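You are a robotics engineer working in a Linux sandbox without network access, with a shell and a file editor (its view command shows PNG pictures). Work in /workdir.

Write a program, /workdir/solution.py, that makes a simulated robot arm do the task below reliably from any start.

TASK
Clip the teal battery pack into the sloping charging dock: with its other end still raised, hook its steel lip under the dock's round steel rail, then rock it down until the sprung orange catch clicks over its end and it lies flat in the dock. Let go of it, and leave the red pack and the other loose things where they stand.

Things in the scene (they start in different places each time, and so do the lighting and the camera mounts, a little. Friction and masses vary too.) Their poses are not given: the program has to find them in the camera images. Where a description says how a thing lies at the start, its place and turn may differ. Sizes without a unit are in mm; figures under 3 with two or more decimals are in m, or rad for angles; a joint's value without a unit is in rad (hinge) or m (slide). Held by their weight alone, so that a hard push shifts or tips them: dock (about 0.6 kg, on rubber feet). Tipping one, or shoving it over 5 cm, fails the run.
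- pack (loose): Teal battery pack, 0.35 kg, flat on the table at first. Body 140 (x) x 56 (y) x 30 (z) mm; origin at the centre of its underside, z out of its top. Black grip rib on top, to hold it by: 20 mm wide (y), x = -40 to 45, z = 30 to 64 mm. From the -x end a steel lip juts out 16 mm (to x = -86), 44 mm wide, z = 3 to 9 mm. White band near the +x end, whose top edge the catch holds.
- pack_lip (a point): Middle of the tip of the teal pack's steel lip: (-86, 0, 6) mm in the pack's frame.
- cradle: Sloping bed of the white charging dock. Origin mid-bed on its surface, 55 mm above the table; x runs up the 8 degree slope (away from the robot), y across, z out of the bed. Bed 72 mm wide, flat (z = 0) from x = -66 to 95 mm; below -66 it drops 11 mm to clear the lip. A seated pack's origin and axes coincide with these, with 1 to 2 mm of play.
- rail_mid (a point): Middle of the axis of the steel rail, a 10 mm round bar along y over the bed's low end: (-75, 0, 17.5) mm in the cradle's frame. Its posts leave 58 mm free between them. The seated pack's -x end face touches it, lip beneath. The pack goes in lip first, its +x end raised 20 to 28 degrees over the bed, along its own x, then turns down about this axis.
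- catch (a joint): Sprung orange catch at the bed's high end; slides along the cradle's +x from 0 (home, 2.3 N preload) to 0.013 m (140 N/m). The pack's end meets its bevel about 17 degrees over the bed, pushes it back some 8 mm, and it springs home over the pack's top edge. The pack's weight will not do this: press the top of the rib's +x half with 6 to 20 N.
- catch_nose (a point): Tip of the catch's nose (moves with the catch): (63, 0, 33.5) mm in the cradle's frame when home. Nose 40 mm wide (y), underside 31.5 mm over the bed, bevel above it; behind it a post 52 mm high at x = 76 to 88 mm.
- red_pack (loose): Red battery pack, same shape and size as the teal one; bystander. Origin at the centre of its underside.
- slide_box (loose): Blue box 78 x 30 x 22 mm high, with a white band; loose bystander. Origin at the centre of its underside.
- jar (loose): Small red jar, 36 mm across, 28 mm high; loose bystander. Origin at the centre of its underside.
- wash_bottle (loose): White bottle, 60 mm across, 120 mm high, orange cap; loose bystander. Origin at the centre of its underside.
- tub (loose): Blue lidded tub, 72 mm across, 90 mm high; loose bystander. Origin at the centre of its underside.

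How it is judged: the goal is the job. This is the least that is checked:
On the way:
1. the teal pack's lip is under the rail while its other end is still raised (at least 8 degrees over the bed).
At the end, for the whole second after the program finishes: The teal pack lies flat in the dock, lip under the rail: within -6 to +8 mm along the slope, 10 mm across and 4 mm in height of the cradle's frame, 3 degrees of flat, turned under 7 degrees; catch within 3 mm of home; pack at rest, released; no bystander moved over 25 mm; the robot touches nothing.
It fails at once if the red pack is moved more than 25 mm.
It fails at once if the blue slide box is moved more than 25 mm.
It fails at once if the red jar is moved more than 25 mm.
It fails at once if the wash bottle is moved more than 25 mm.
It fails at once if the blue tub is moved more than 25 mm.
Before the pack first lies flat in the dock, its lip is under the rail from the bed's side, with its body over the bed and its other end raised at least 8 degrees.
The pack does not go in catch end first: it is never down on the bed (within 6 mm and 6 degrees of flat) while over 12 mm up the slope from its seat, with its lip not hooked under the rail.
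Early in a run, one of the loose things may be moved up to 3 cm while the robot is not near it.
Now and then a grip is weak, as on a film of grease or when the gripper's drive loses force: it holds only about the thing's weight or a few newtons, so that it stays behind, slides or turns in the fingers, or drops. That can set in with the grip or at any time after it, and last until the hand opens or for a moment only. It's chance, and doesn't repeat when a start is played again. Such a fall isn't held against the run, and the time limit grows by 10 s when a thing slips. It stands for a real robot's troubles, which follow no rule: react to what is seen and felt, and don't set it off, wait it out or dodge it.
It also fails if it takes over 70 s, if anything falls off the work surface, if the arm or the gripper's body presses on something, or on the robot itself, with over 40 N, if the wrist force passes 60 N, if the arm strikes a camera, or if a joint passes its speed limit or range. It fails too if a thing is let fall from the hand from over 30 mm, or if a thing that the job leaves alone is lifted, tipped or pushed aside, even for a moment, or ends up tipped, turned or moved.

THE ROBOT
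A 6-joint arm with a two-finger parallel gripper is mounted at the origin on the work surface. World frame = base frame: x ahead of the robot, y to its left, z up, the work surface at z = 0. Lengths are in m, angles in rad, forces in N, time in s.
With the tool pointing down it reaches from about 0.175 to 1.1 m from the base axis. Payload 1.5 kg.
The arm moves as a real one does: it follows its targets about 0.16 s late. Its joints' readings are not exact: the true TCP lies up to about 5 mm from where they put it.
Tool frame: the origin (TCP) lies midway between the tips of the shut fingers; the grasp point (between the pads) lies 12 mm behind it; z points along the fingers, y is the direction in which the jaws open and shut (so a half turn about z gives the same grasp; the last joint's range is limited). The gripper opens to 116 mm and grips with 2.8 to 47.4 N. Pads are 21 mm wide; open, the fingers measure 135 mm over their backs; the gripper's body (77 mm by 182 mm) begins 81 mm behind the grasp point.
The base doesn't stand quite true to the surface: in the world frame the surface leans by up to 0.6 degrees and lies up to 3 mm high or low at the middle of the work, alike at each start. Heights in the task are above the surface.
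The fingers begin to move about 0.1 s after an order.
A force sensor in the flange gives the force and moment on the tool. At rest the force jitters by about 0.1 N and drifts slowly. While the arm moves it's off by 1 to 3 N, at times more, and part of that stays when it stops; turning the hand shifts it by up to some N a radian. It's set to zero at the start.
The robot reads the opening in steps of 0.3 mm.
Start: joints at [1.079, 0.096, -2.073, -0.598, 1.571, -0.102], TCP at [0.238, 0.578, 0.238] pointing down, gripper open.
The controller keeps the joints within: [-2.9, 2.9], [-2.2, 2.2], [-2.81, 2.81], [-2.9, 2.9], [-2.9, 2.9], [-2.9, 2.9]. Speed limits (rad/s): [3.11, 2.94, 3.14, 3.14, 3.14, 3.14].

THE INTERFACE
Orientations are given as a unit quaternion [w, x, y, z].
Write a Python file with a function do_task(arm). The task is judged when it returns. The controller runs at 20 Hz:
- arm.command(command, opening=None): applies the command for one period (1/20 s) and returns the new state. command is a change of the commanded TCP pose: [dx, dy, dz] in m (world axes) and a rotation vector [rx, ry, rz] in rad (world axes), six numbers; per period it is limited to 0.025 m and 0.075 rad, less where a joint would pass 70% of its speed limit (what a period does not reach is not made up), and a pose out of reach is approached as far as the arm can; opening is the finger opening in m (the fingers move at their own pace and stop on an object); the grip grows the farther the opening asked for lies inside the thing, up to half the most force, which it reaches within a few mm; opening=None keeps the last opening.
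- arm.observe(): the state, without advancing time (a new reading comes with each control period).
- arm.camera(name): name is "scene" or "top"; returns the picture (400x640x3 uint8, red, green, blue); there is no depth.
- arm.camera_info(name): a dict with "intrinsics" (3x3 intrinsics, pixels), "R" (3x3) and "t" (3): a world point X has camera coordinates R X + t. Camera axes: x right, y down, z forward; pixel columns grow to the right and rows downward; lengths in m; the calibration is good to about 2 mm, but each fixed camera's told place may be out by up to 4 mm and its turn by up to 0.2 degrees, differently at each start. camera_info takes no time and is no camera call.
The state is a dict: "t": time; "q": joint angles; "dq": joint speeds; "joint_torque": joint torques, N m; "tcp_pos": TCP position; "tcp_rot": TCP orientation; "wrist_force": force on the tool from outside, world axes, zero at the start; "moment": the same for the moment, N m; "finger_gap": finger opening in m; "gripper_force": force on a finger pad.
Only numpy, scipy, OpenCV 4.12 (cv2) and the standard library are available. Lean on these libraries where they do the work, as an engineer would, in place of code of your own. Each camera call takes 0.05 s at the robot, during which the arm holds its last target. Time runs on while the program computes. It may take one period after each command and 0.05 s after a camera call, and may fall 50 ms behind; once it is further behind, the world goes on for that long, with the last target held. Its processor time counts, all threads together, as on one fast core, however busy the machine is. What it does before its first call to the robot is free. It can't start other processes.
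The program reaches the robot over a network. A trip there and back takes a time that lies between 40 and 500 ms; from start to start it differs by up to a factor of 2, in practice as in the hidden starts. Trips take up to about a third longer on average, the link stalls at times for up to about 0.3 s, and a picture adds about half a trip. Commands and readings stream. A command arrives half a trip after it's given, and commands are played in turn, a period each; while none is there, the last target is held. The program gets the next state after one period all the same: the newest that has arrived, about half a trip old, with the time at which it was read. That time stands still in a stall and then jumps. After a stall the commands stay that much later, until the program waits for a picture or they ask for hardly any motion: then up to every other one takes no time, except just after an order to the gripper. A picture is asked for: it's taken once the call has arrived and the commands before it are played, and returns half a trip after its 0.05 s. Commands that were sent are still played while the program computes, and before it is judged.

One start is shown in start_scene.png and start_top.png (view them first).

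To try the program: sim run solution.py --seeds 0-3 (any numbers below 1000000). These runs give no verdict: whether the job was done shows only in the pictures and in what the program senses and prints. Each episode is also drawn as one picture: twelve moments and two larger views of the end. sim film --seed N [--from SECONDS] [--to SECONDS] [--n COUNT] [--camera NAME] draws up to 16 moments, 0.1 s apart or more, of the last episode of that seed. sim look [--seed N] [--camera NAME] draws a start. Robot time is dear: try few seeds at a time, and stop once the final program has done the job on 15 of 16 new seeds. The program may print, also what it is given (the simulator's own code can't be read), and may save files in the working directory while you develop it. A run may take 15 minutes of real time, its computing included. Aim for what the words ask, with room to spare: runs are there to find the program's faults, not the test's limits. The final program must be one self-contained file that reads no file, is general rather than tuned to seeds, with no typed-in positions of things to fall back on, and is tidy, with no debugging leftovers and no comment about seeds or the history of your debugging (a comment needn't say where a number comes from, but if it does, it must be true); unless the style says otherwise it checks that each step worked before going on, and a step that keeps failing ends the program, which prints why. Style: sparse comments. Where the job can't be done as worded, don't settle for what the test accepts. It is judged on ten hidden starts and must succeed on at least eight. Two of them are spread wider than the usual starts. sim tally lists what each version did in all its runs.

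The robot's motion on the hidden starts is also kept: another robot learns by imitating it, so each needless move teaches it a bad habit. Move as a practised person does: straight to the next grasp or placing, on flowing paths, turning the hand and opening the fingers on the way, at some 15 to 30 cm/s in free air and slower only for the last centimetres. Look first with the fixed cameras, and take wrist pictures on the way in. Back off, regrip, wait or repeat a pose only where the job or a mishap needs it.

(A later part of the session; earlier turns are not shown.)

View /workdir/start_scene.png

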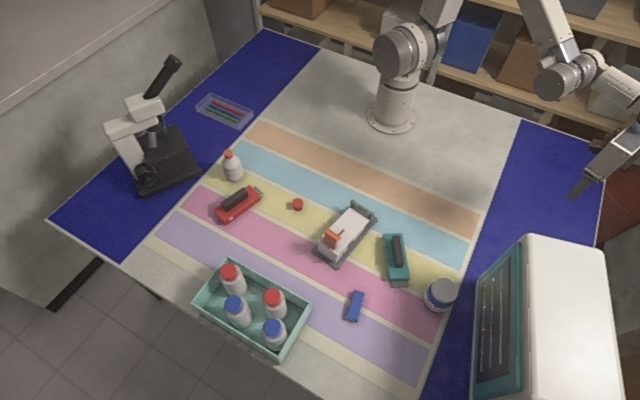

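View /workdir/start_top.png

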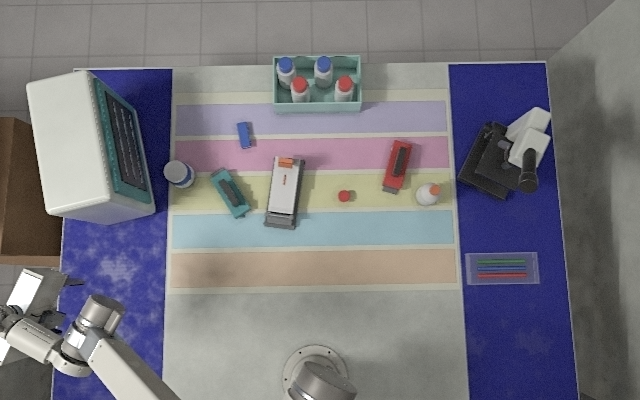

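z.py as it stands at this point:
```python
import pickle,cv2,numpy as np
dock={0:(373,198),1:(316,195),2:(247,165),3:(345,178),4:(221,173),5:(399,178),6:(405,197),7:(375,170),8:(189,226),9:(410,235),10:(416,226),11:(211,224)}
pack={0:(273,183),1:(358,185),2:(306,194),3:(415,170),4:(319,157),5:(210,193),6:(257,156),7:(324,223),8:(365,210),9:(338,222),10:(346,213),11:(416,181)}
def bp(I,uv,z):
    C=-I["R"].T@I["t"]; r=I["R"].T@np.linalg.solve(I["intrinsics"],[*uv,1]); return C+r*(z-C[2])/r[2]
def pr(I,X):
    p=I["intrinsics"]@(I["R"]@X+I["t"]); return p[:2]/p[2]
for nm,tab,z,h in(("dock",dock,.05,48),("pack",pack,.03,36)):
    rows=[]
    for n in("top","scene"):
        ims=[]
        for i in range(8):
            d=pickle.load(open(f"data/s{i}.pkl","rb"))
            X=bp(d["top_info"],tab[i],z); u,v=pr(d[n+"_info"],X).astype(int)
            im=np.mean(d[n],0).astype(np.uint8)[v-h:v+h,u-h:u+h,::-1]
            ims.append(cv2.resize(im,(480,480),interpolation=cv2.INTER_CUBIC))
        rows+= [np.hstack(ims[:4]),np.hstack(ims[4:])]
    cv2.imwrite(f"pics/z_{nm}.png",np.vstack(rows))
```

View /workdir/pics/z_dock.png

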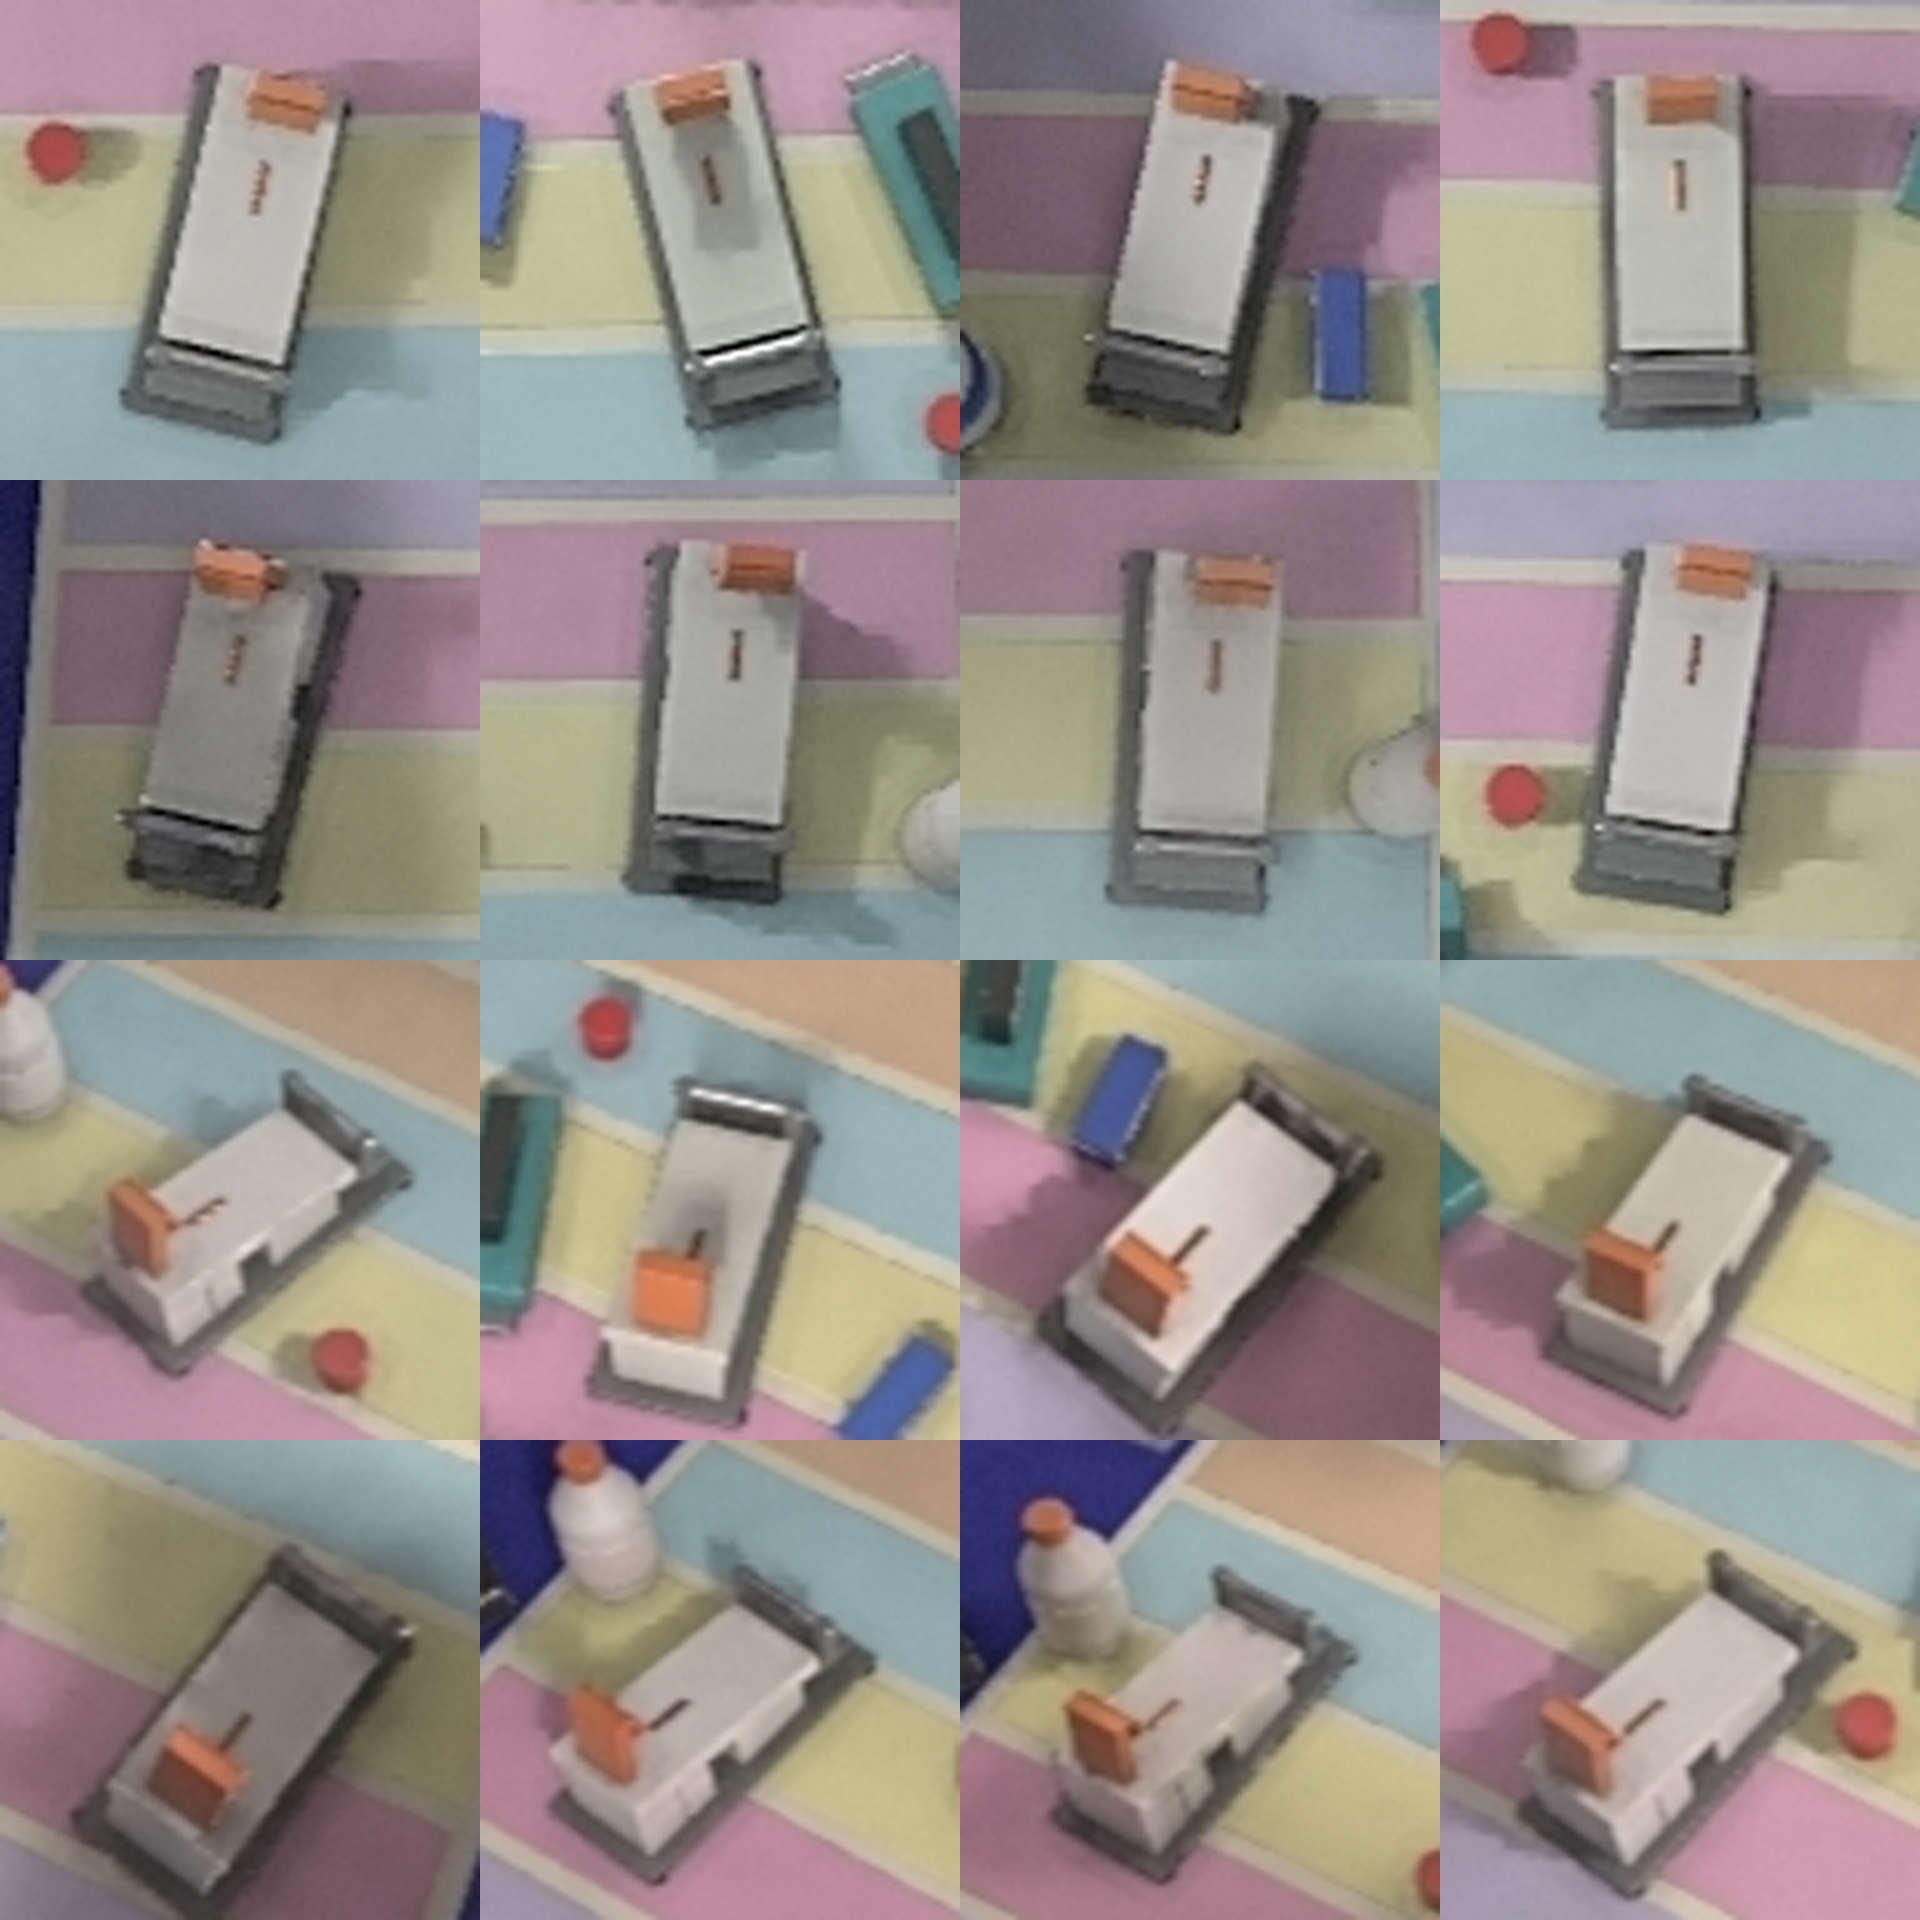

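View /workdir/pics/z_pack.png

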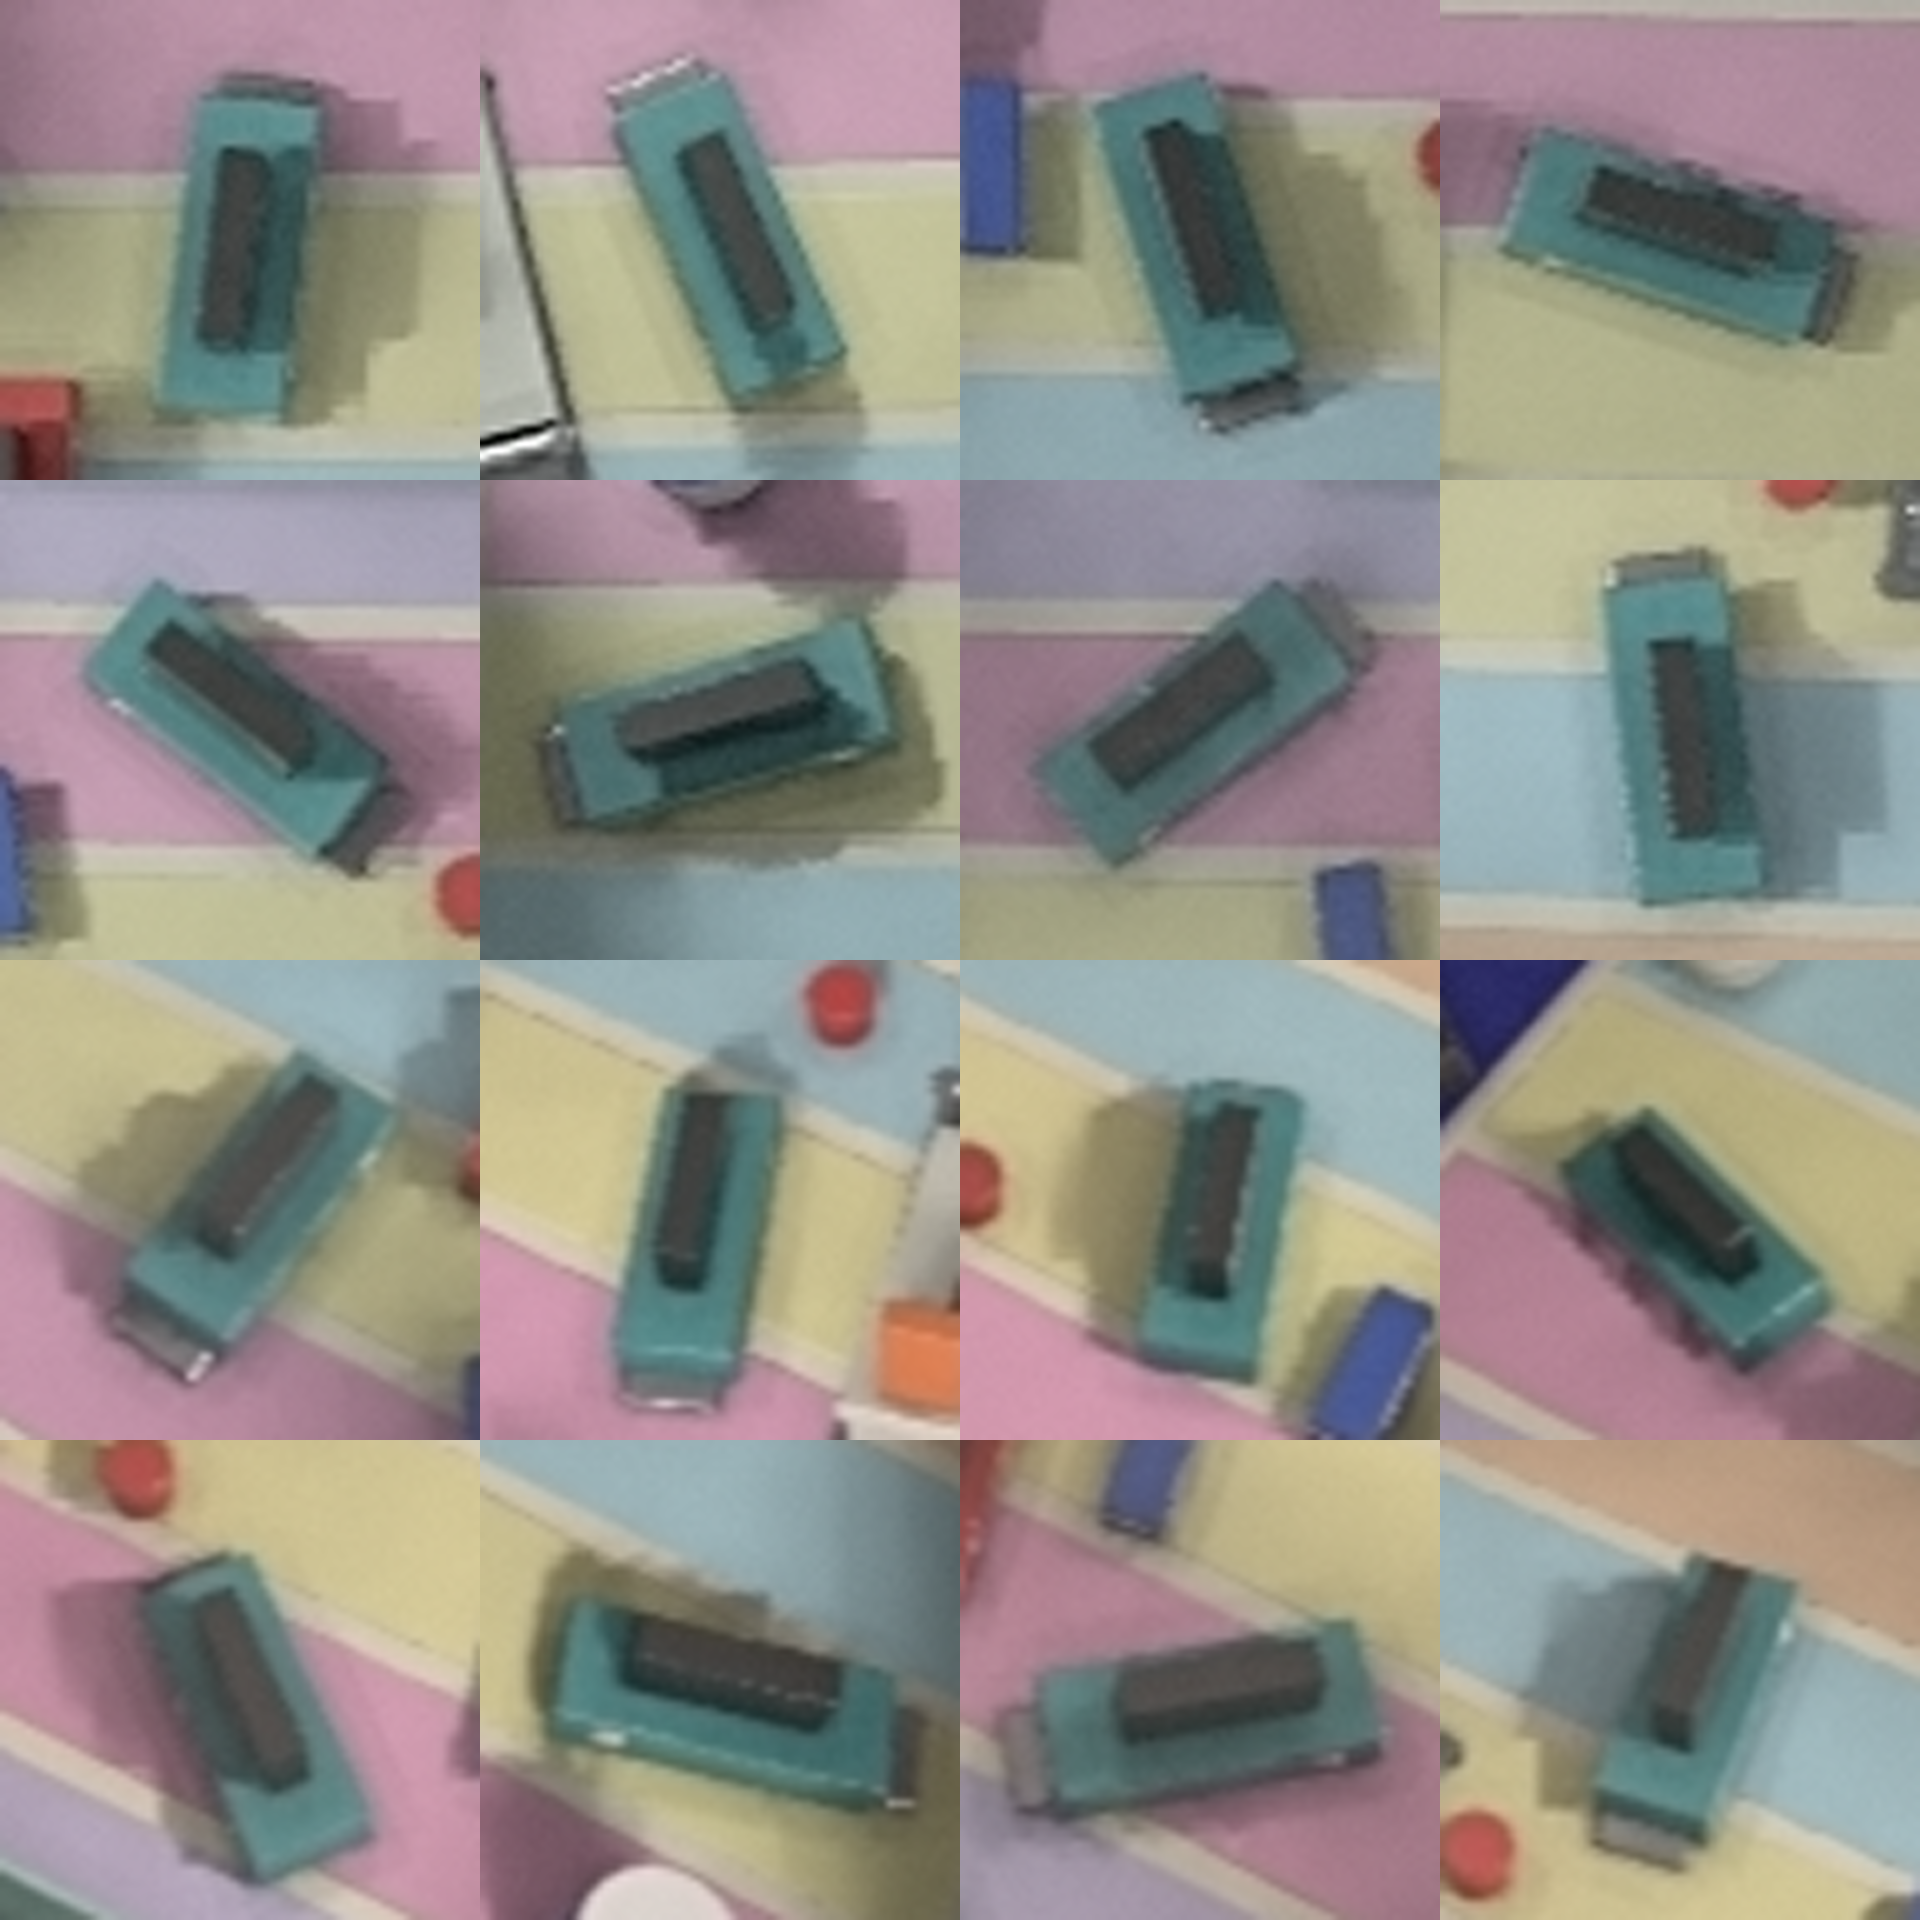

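```bash
cd /workdir; cat > vis.py <<'E'
import itertools
from collections import namedtuple

import cv2
import numpy as np
from scipy.spatial.transform import Rotation

MM = 1e-3
SLOPE = np.radians(8)
CAMERAS = ("top", "scene")


def pose(pos=(0, 0, 0), rotvec=(0, 0, 0)):
    T = np.eye(4)
    T[:3, :3] = cv2.Rodrigues(np.array(rotvec, float))[0]
    T[:3, 3] = pos
    return T


def rotvec_of(R):
    return Rotation.from_matrix(R[:3, :3]).as_rotvec()


def apply(T, points):
    return np.asarray(points) @ T[:3, :3].T + T[:3, 3]


def heading(T):
    return np.arctan2(T[1, 0], T[0, 0])


def wrap(angle):
    return (angle + np.pi) % (2 * np.pi) - np.pi


def box(x, y, z):
    return np.array(list(itertools.product(x, y, z)), float) * MM


inv = np.linalg.inv

# A convex part: its outline is sought as a fall of `cue` from inside to outside.
Part = namedtuple("Part", "corners cue hidden_by radius", defaults=((), 0.0))

CRADLE = pose((0, 0, 55 * MM), (0, -SLOPE, 0))
BODY = box((-67, 67), (-25, 25), (3, 27))
RIB = box((-39, 44), (-9, 9), (30, 63))
LIP = box((-86, -70), (-22, 22), (3, 9))
PACK = [Part(BODY, "teal", (RIB,), 3 * MM), Part(RIB, "rib", (), 1 * MM)]
BED = apply(CRADLE, box((-66, 95), (-36, 36), (0,)))
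POST = apply(CRADLE, box((76, 88), (-20, 20), (0, 52)))
CATCH = np.vstack([POST, apply(CRADLE, box((63,), (-20, 20), (31.5, 33.5)))])
RAIL = apply(CRADLE, box((-81, -69), (-42, 42), (-11, 23)))
PLINTH = np.vstack([BED, BED * (1, 1, 0) + (0, 0, 8 * MM)])
BASE = box((-104, 104), (-46, 46), (2, 8))
DOCK = [Part(BED, "bright", (CATCH, RAIL)), Part(CATCH, "orange"), Part(BASE, "dark", (PLINTH, CATCH, RAIL))]


class View:
    def __init__(self, image, info, shift):
        self.K, self.R, self.t = (np.asarray(info[k], float) for k in ("intrinsics", "R", "t"))
        self.centre = -self.R.T @ self.t
        self.shift = shift
        self.rgb = image.astype(np.float32)
        r, g, b = cv2.split(self.rgb)
        grey = 0.3 * r + 0.6 * g + 0.1 * b
        self.cues = {"teal": g - 1.4 * r, "rib": 0.4 * r - g, "bright": grey, "dark": -grey, "orange": r - 0.5 * (g + b)}

    def project(self, points):
        p = (points @ self.R.T + self.t) @ self.K.T
        return p[..., :2] / p[..., 2:] + self.shift

    def lift(self, uv, z):
        rays = np.c_[np.atleast_2d(uv) - self.shift, np.ones(np.size(uv) // 2)] @ inv(self.K).T @ self.R
        return self.centre + rays * (z - self.centre[2]) / rays[:, 2:]

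    def sample(self, image, uv):
        uv = uv.astype(np.float32)
        return cv2.remap(image, uv[..., 0], uv[..., 1], cv2.INTER_CUBIC, borderMode=cv2.BORDER_REPLICATE)

    def hull(self, corners):
        uv = self.project(corners)
        order = cv2.convexHull(uv.astype(np.float32), returnPoints=False)[:, 0]
        along = np.roll(uv[order], -1, 0) - uv[order]
        length = np.linalg.norm(along, axis=1) + 1e-9
        return order, uv[order], along[:, ::-1] * (1, -1) / length[:, None], length

    def covered(self, uv, solids, margin=1.2):
        hidden = np.zeros(len(uv), bool)
        for corners in solids:
            _, start, normal, _ = self.hull(corners)
            hidden |= (uv @ normal.T - (start * normal).sum(1)).max(1) < margin
        return hidden

    def outline(self, part, T, screens):
        """Visible points along a part's outline: in the world, in the picture, and their normals."""
        corners = apply(T, part.corners)
        order, _, normal, length = self.hull(corners)
        count = (length / 2).astype(int)
        edge = np.repeat(np.arange(len(order)), count)
        share = np.concatenate([(np.arange(n) + 1) / (n + 1) for n in count])[:, None]
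        points = corners[order][edge] * (1 - share) + corners[np.roll(order, -1)][edge] * share
        normal = normal[edge]
        uv = self.project(points) + normal * part.radius * self.K[0, 0] / (self.R[2] @ corners[0] + self.t[2])
        seen = ~self.covered(uv, [apply(T, c) for c in part.hidden_by] + list(screens))
        return points[seen], uv[seen], normal[seen]

    def edges(self, cue, uv, normal, reach):
        """Offset along each normal, in pixels, to the steepest fall of the cue, and its strength."""
        steps = np.arange(-reach - 0.75, reach + 0.76, 0.25)
        line = uv[:, None] + steps[:, None] * normal[:, None]
        side = 0.7 * normal[:, None, ::-1] * (1, -1)
        profile = (self.sample(self.cues[cue], line + side) + self.sample(self.cues[cue], line - side)) / 2
        fall, steps = profile[:, :-4] - profile[:, 4:], steps[2:-2]
        peak = (fall[:, 1:-1] >= fall[:, :-2]) & (fall[:, 1:-1] >= fall[:, 2:])
        merit = np.where(peak, fall[:, 1:-1], 0) * np.exp(-0.5 * (steps[1:-1] / reach) ** 2)
        rows, k = np.arange(len(uv)), merit.argmax(1) + 1
        a, b, c = fall[rows, k - 1], fall[rows, k], fall[rows, k + 1]
        offset = steps[k] + 0.25 * np.clip(0.5 * (a - c) / np.minimum(a - 2 * b + c, -1e-6), -1, 1)
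        return offset, np.where(merit.max(1) > 0, np.clip((b - 4) / 14, 0, 1), 0)


Fit = namedtuple("Fit", "T score shifts")
ON_TABLE = np.array([30 * MM, 30 * MM, 0.5 * MM, 0.004, 0.004, 0.3])


def fit(views, parts, T0, spread, shift_spread=1e-3, screens=(), reaches=(4, 3, 2, 1.5, 1.5)):
    """Pose of a model from its outlines. `spread` is the doubt about T0, in the model's own axes;
    each camera's calibration may also shift its picture by about `shift_spread` pixels."""
    prior = np.diag(np.r_[spread, np.full(2 * len(views), shift_spread)] ** -2.0)
    x = np.zeros(len(prior))
    start_shifts = [v.shift for v in views]
    score = 0.0
    for reach in reaches:
        T = T0 @ pose(x[:3], x[3:6])
        rows, offsets, strengths = [], [], []
        for i, view in enumerate(views):
            view.shift = start_shifts[i] + x[6 + 2 * i:8 + 2 * i]
            for part in parts:
                points, uv, normal = view.outline(part, T, screens)
                if not len(points):
                    continue
                offset, strength = view.edges(part.cue, uv, normal, reach)
                grad = np.stack([((view.project(points + MM * axis) - view.project(points)) * normal).sum(1) / MM
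                                 for axis in np.eye(3)], 1)
                J = np.zeros((len(points), len(x)))
                J[:, :3] = grad @ T0[:3, :3]
                J[:, 3:6] = np.cross(points - T[:3, 3], grad) @ T[:3, :3]
                J[:, 6 + 2 * i:8 + 2 * i] = normal
                rows.append(J), offsets.append(offset), strengths.append(strength)
        if not rows:
            break
        J, offset, strength = np.vstack(rows), np.concatenate(offsets), np.concatenate(strengths)
        step = np.zeros(len(x))
        for scale in (reach, 0.5 * reach, 0.3 * reach):
            weight = strength / (1 + ((offset - J @ step) / scale) ** 2) ** 2 / 0.7 ** 2
            step = np.linalg.solve(J.T @ (J * weight[:, None]) + prior, J.T @ (weight * offset) - prior @ x)
        x += step
        score = (strength * np.exp(-0.5 * ((offset - J @ step) / 0.6) ** 2)).sum() / max(len(offset), 30)
    for view, shift in zip(views, start_shifts):
        view.shift = shift
    return Fit(T0 @ pose(x[:3], x[3:6]), score, np.array(start_shifts) + x[6:].reshape(-1, 2))


def blobs(view, mask, z, least, most):
    """Patches of a mask as points on the plane at height z, if their area there is within bounds."""
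    count, labels, stats, centres = cv2.connectedComponentsWithStats(mask.astype(np.uint8))
    for k in np.flatnonzero(stats[1:, cv2.CC_STAT_AREA] > 12) + 1:
        a, b, c = view.lift(centres[k] + np.array([(0, 0), (1, 0), (0, 1)]), z)
        area = stats[k, cv2.CC_STAT_AREA] * abs(np.cross(b - a, c - a)[2])
        if least < area < most and 0.2 < np.hypot(*a[:2]) < 1.0 and a[0] > 0.1:
            yield view.lift(np.argwhere(labels == k)[:, ::-1], z)


def find_dock(views):
    top = views[0]
    r, g, b = cv2.split(top.rgb)
    orange = (r > 1.35 * g) & (g > 1.2 * b) & (r > 70)
    catch = CATCH.mean(0) + (0, 0, 10 * MM)
    guesses = []
    for patch in blobs(top, orange, catch[2], 4e-4, 4e-3):
        for yaw in np.radians(np.arange(-60, 61, 5)):
            T = pose(rotvec=(0, 0, yaw))
            T[:3, 3] = patch.mean(0) - apply(T, catch)
            guesses.append((fit([top], DOCK[:1], T, ON_TABLE, reaches=(3,)).score, T))
    guesses.sort(key=lambda guess: -guess[0])
    fits = [fit(views, DOCK, T, ON_TABLE, 1.2, reaches=(4, 4, 3, 2, 1.5, 1.5)) for _, T in guesses[:4]]
    return max(fits, key=lambda f: f.score, default=None)


def teal_mask(view):
    r, g, b = cv2.split(view.rgb)
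    return (g > 1.35 * r + 2) & (b < 1.2 * g) & (b > 0.75 * g)


def find_pack(views):
    fits = []
    for patch in blobs(views[0], teal_mask(views[0]), 25 * MM, 2.5e-3, 1.3e-2):
        (x, y), size, angle = cv2.minAreaRect(patch[:, :2].astype(np.float32))
        yaw = np.radians(angle + 90 * (size[0] < size[1]))
        for turn in (0, np.pi):
            fits.append(fit(views, PACK + [Part(LIP, "dark", (BODY,))], pose((x, y, 0), (0, 0, yaw + turn)), ON_TABLE, 0.5))
    return sorted(fits, key=lambda f: -f.score)
E
cat > tv.py <<'E'
import pickle,time,sys
from vis import *
def draw(v,parts,T,h=48,screens=(),S=480):
    u0=v.project(T[:3,3]+[0,0,.04]).astype(int)-h
    im=cv2.getRectSubPix(v.rgb.astype(np.uint8),(2*h,2*h),(float(u0[0]+h-.5),float(u0[1]+h-.5)))[:,:,::-1]
    im=cv2.resize(im,(S,S),interpolation=cv2.INTER_CUBIC); k=S/2/h
    for p in parts:
        for q in v.outline(p,T,screens)[1]:
            cv2.circle(im,tuple(np.round((q-u0+.5)*k-.5).astype(int).tolist()),1,(0,255,0) if p.cue!="rib" else (0,0,255),-1)
    return im
def load(i,k=0):
    d=pickle.load(open(f"data/s{i}.pkl","rb"))
    return [View(d[n][k],d[n+"_info"],np.zeros(2)) for n in CAMERAS]
if __name__=="__main__":
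  ims=[];ip=[];res={}
  for i in range(12):
    V=load(i); t=time.process_time(); f=find_dock(V); t1=time.process_time()
    for v,s in zip(V,f.shifts): v.shift=s
    P=find_pack(V); t2=time.process_time()
    print(i,(f.T[:3,3]*1e3).round(1),np.degrees(heading(f.T)).round(1),round(f.score,2),f.shifts.round(1).ravel(),"|",(P[0].T[:3,3]*1e3).round(1),np.degrees(heading(P[0].T)).round(1),[round(float(p.score),2) for p in P],(P[0].shifts-f.shifts).round(1).ravel(),round(t1-t,2),round(t2-t1,2))
    res[i]=(tuple(f),tuple(P[0]))
    ims+=[draw(v,DOCK,f.T) for v in V]; ip+=[draw(v,PACK+[Part(LIP,"dark",(BODY,))],P[0].T,36) for v in V]
  pickle.dump(res,open("res.pkl","wb"))
  for n,a in(("a",ims),("b",ip)): cv2.imwrite(f"pics/{n}.png",np.vstack([np.hstack(a[r*4:r*4+4]) for r in range(4)]))
E
python3 tv.py
```

View /workdir/pics/a.png

```text
0 [ 5.187e+02 -1.835e+02  1.000e-01] -14.0 0.66 [-0.1 -0.6  0.  -1.1] | [5.632e+02 1.129e+02 2.000e-01] 173.8 [0.55, 0.46, 0.17, 0.17] [-0.1 -0.7  0.3 -0.8] 0.08 0.04
1 [537.4  -8.   -0. ] 12.9 0.73 [-0.6  1.8 -1.5  1.5] | [ 5.650e+02 -1.375e+02  1.000e-01] -158.9 [0.86, 0.79, 0.09, 0.09] [-0.  -0.5  0.2 -0.5] 0.08 0.05
2 [6.249e+02 2.005e+02 1.000e-01] -11.7 0.6 [ 0.7 -0.6  0.7 -0.5] | [540.1  17.8   0. ] 19.0 [0.66, 0.54, 0.09, 0.08] [-0.  -0.1  0.  -0.1] 0.07 0.04
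3 [561.5 -71.6   0. ] 2.4 0.64 [0.6 0.6 0.1 0.6] | [ 5.989e+02 -2.792e+02  1.000e-01] 72.9 [0.76, 0.64, 0.16, 0.15] [ 0.2 -0.3  0.4 -0.2] 0.07 0.04
4 [6.020e+02 2.984e+02 1.000e-01] -12.3 0.61 [ 0.6  0.5 -0.2 -0.3] | [ 6.576e+02 -1.000e-01  0.000e+00] 51.9 [0.63, 0.54, 0.17, 0.15] [ 0.2 -0.   0.2  0. ] 0.07 0.04
5 [ 576.8 -263.3    0. ] -5.9 0.55 [-0.3  1.4 -1.3  0.6] | [5.366e+02 3.004e+02 3.000e-01] -73.6 [0.6, 0.54, 0.13, 0.11] [-0.1 -1.2  0.5 -1.2] 0.07 0.04
6 [ 534.1 -280.3   -0. ] -3.7 0.62 [ 0.4  1.  -0.3  0.7] | [724.9 583.8  -0. ] -166.9 [0.11, 0.1] [0. 0. 0. 0.] 0.07 0.02
7 [ 6.110e+02 -1.628e+02  1.000e-01] -7.7 0.62 [0.5 0.4 0.2 0.4] | [ 4.423e+02 -1.880e+01  1.000e-01] -170.8 [0.52, 0.44, 0.13, 0.13] [-0.4 -0.5 -0.2 -0.7] 0.07 0.04
8 [435.6 348.5   0. ] 8.3 0.58 [ 0.   1.4 -0.6  1.1] | [ 4.912e+02 -1.656e+02  2.000e-01] 132.5 [0.72, 0.58, 0.13, 0.12] [ 0.3 -0.7  0.6 -0.7] 0.08 0.04
9 [ 418.2 -284.2    0. ] 7.8 0.55 [ 0.6 -0.3  0.5 -0. ] | [ 4.558e+02 -6.800e+01  1.000e-01] 169.9 [0.7, 0.61, 0.11, 0.1] [-0.  -0.6  0.3 -0.6] 0.07 0.04
Traceback (most recent call last):
  File "/workdir/tv.py", line 20, in <module>
    print(i,(f.T[:3,3]*1e3).round(1),np.degrees(heading(f.T)).round(1),round(f.score,2),f.shifts.round(1).ravel(),"|",(P[0].T[:3,3]*1e3).round(1),np.degrees(heading(P[0].T)).round(1),[round(float(p.score),2) for p in P],(P[0].shifts-f.shifts).round(1).ravel(),round(t1-t,2),round(t2-t1,2))
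                                                                                                                       ~^^^
IndexError: list index out of range
```

```text
The path /workdir/pics/a.png does not exist. Please provide a valid path.
```

```bash
cd /workdir; sed -i 's/g > 1.35 \* r + 2/g > 1.25 * r + 2/' vis.py; python3 - <<'E'
from tv import *
pack={0:(273,183),1:(358,185),2:(306,194),3:(415,170),4:(319,157),5:(210,193),6:(257,156),7:(324,223),8:(365,210),9:(338,222),10:(346,213),11:(416,181)}
for i in range(12):
    v=load(i)[0];u,w=pack[i];p=v.rgb[w-25:w+25,u-25:u+25].reshape(-1,3)
    m=(p[:,1]>1.2*p[:,0])&(p[:,2]<1.05*p[:,1])
    q=v.rgb[222:240,180:450].reshape(-1,3)
    print(i,np.median(p[m],0),np.percentile(p[m,1]/p[m,0],[10,50,90]).round(2),np.median(q,0))
E
python3 tv.py
```

View /workdir/pics/a.png

```text
0 [ 85.  117.5 113. ] [1.26 1.42 1.55] [149. 173. 178.]
1 [ 91. 126. 121.] [1.25 1.41 1.53] [152. 177. 181.]
2 [ 75. 111. 109.] [1.25 1.43 1.56] [135. 159. 165.]
3 [ 75. 112. 109.] [1.23 1.45 1.56] [151. 177. 181.]
4 [ 85. 126. 126.] [1.25 1.42 1.54] [150. 175. 180.]
5 [69.5 90.  86.5] [1.23 1.4  1.61] [138. 164. 169.]
6 [ 78. 105. 106.] [1.24 1.33 1.4 ] [145. 168. 172.]
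7 [ 87. 123. 125.] [1.22 1.41 1.55] [155.  180.5 188. ]
8 [ 78. 112. 110.] [1.22 1.42 1.57] [143. 168. 172.]
9 [ 89. 126. 124.] [1.23 1.42 1.55] [147.5 171.  171. ]
10 [ 88. 118. 116.] [1.24 1.33 1.41] [150. 171. 173.]
11 [ 80. 122. 118.] [1.24 1.48 1.6 ] [153. 175. 178.]
0 [ 5.187e+02 -1.835e+02  1.000e-01] -14.0 0.66 [-0.1 -0.6  0.  -1.1] | [5.632e+02 1.128e+02 2.000e-01] 173.8 [0.54, 0.46, 0.11, 0.08, 0.07, 0.07] [-0.1 -0.7  0.3 -0.8] 0.15 0.07
1 [537.4  -8.   -0. ] 12.9 0.73 [-0.6  1.8 -1.5  1.5] | [ 5.650e+02 -1.375e+02  1.000e-01] -158.9 [0.86, 0.8, 0.14, 0.12, 0.08, 0.08] [-0.  -0.5  0.2 -0.5] 0.08 0.07
2 [6.249e+02 2.005e+02 1.000e-01] -11.7 0.6 [ 0.7 -0.6  0.7 -0.5] | [540.   17.8   0. ] 19.0 [0.66, 0.54, 0.09, 0.08, 0.07, 0.06] [-0.1 -0.1  0.  -0.1] 0.07 0.07
3 [561.5 -71.6   0. ] 2.4 0.64 [0.6 0.6 0.1 0.6] | [ 5.988e+02 -2.794e+02  1.000e-01] 72.9 [0.76, 0.64, 0.15, 0.15, 0.08, 0.07] [ 0.3 -0.3  0.4 -0.2] 0.07 0.06
4 [6.020e+02 2.984e+02 1.000e-01] -12.3 0.61 [ 0.6  0.5 -0.2 -0.3] | [ 6.576e+02 -1.000e-01  0.000e+00] 51.9 [0.63, 0.54, 0.09, 0.08, 0.08, 0.07] [ 0.2 -0.   0.2  0. ] 0.08 0.06
5 [ 576.8 -263.3    0. ] -5.9 0.55 [-0.3  1.4 -1.3  0.6] | [5.366e+02 3.005e+02 3.000e-01] -73.6 [0.6, 0.54, 0.15, 0.15, 0.14, 0.12] [-0.1 -1.2  0.5 -1.2] 0.07 0.06
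6 [ 534.1 -280.3   -0. ] -3.7 0.62 [ 0.4  1.  -0.3  0.7] | [6.592e+02 1.652e+02 1.000e-01] 128.7 [0.65, 0.56, 0.12, 0.11] [ 0.  -0.4  0.2 -0.4] 0.07 0.05
7 [ 6.110e+02 -1.628e+02  1.000e-01] -7.7 0.62 [0.5 0.4 0.2 0.4] | [ 4.423e+02 -1.880e+01  1.000e-01] -170.8 [0.52, 0.44, 0.09, 0.08, 0.08, 0.08] [-0.4 -0.5 -0.2 -0.7] 0.07 0.06
8 [435.6 348.5   0. ] 8.3 0.58 [ 0.   1.4 -0.6  1.1] | [ 4.912e+02 -1.656e+02  2.000e-01] 132.6 [0.72, 0.58, 0.08, 0.08] [ 0.2 -0.7  0.6 -0.7] 0.07 0.04
9 [ 418.2 -284.2    0. ] 7.8 0.55 [ 0.6 -0.3  0.5 -0. ] | [ 4.558e+02 -6.800e+01  1.000e-01] 170.0 [0.7, 0.61, 0.21, 0.21, 0.12, 0.11] [-0.  -0.6  0.3 -0.6] 0.07 0.06
10 [ 425.4 -314.8    0. ] -10.4 0.56 [0.4 0.7 0.3 0.9] | [ 459.8 -108.9    0. ] -89.5 [0.75, 0.63, 0.13, 0.12, 0.08, 0.06] [ 0.3 -0.3  0.4 -0.1] 0.07 0.06
11 [447.9 315.6   0. ] -13.3 0.56 [-0.3  0.8 -0.8  0.2] | [ 572.5 -295.3   -0. ] 42.2 [0.69, 0.6, 0.11, 0.09] [0.1 0.  0.  0.1] 0.07 0.04
```

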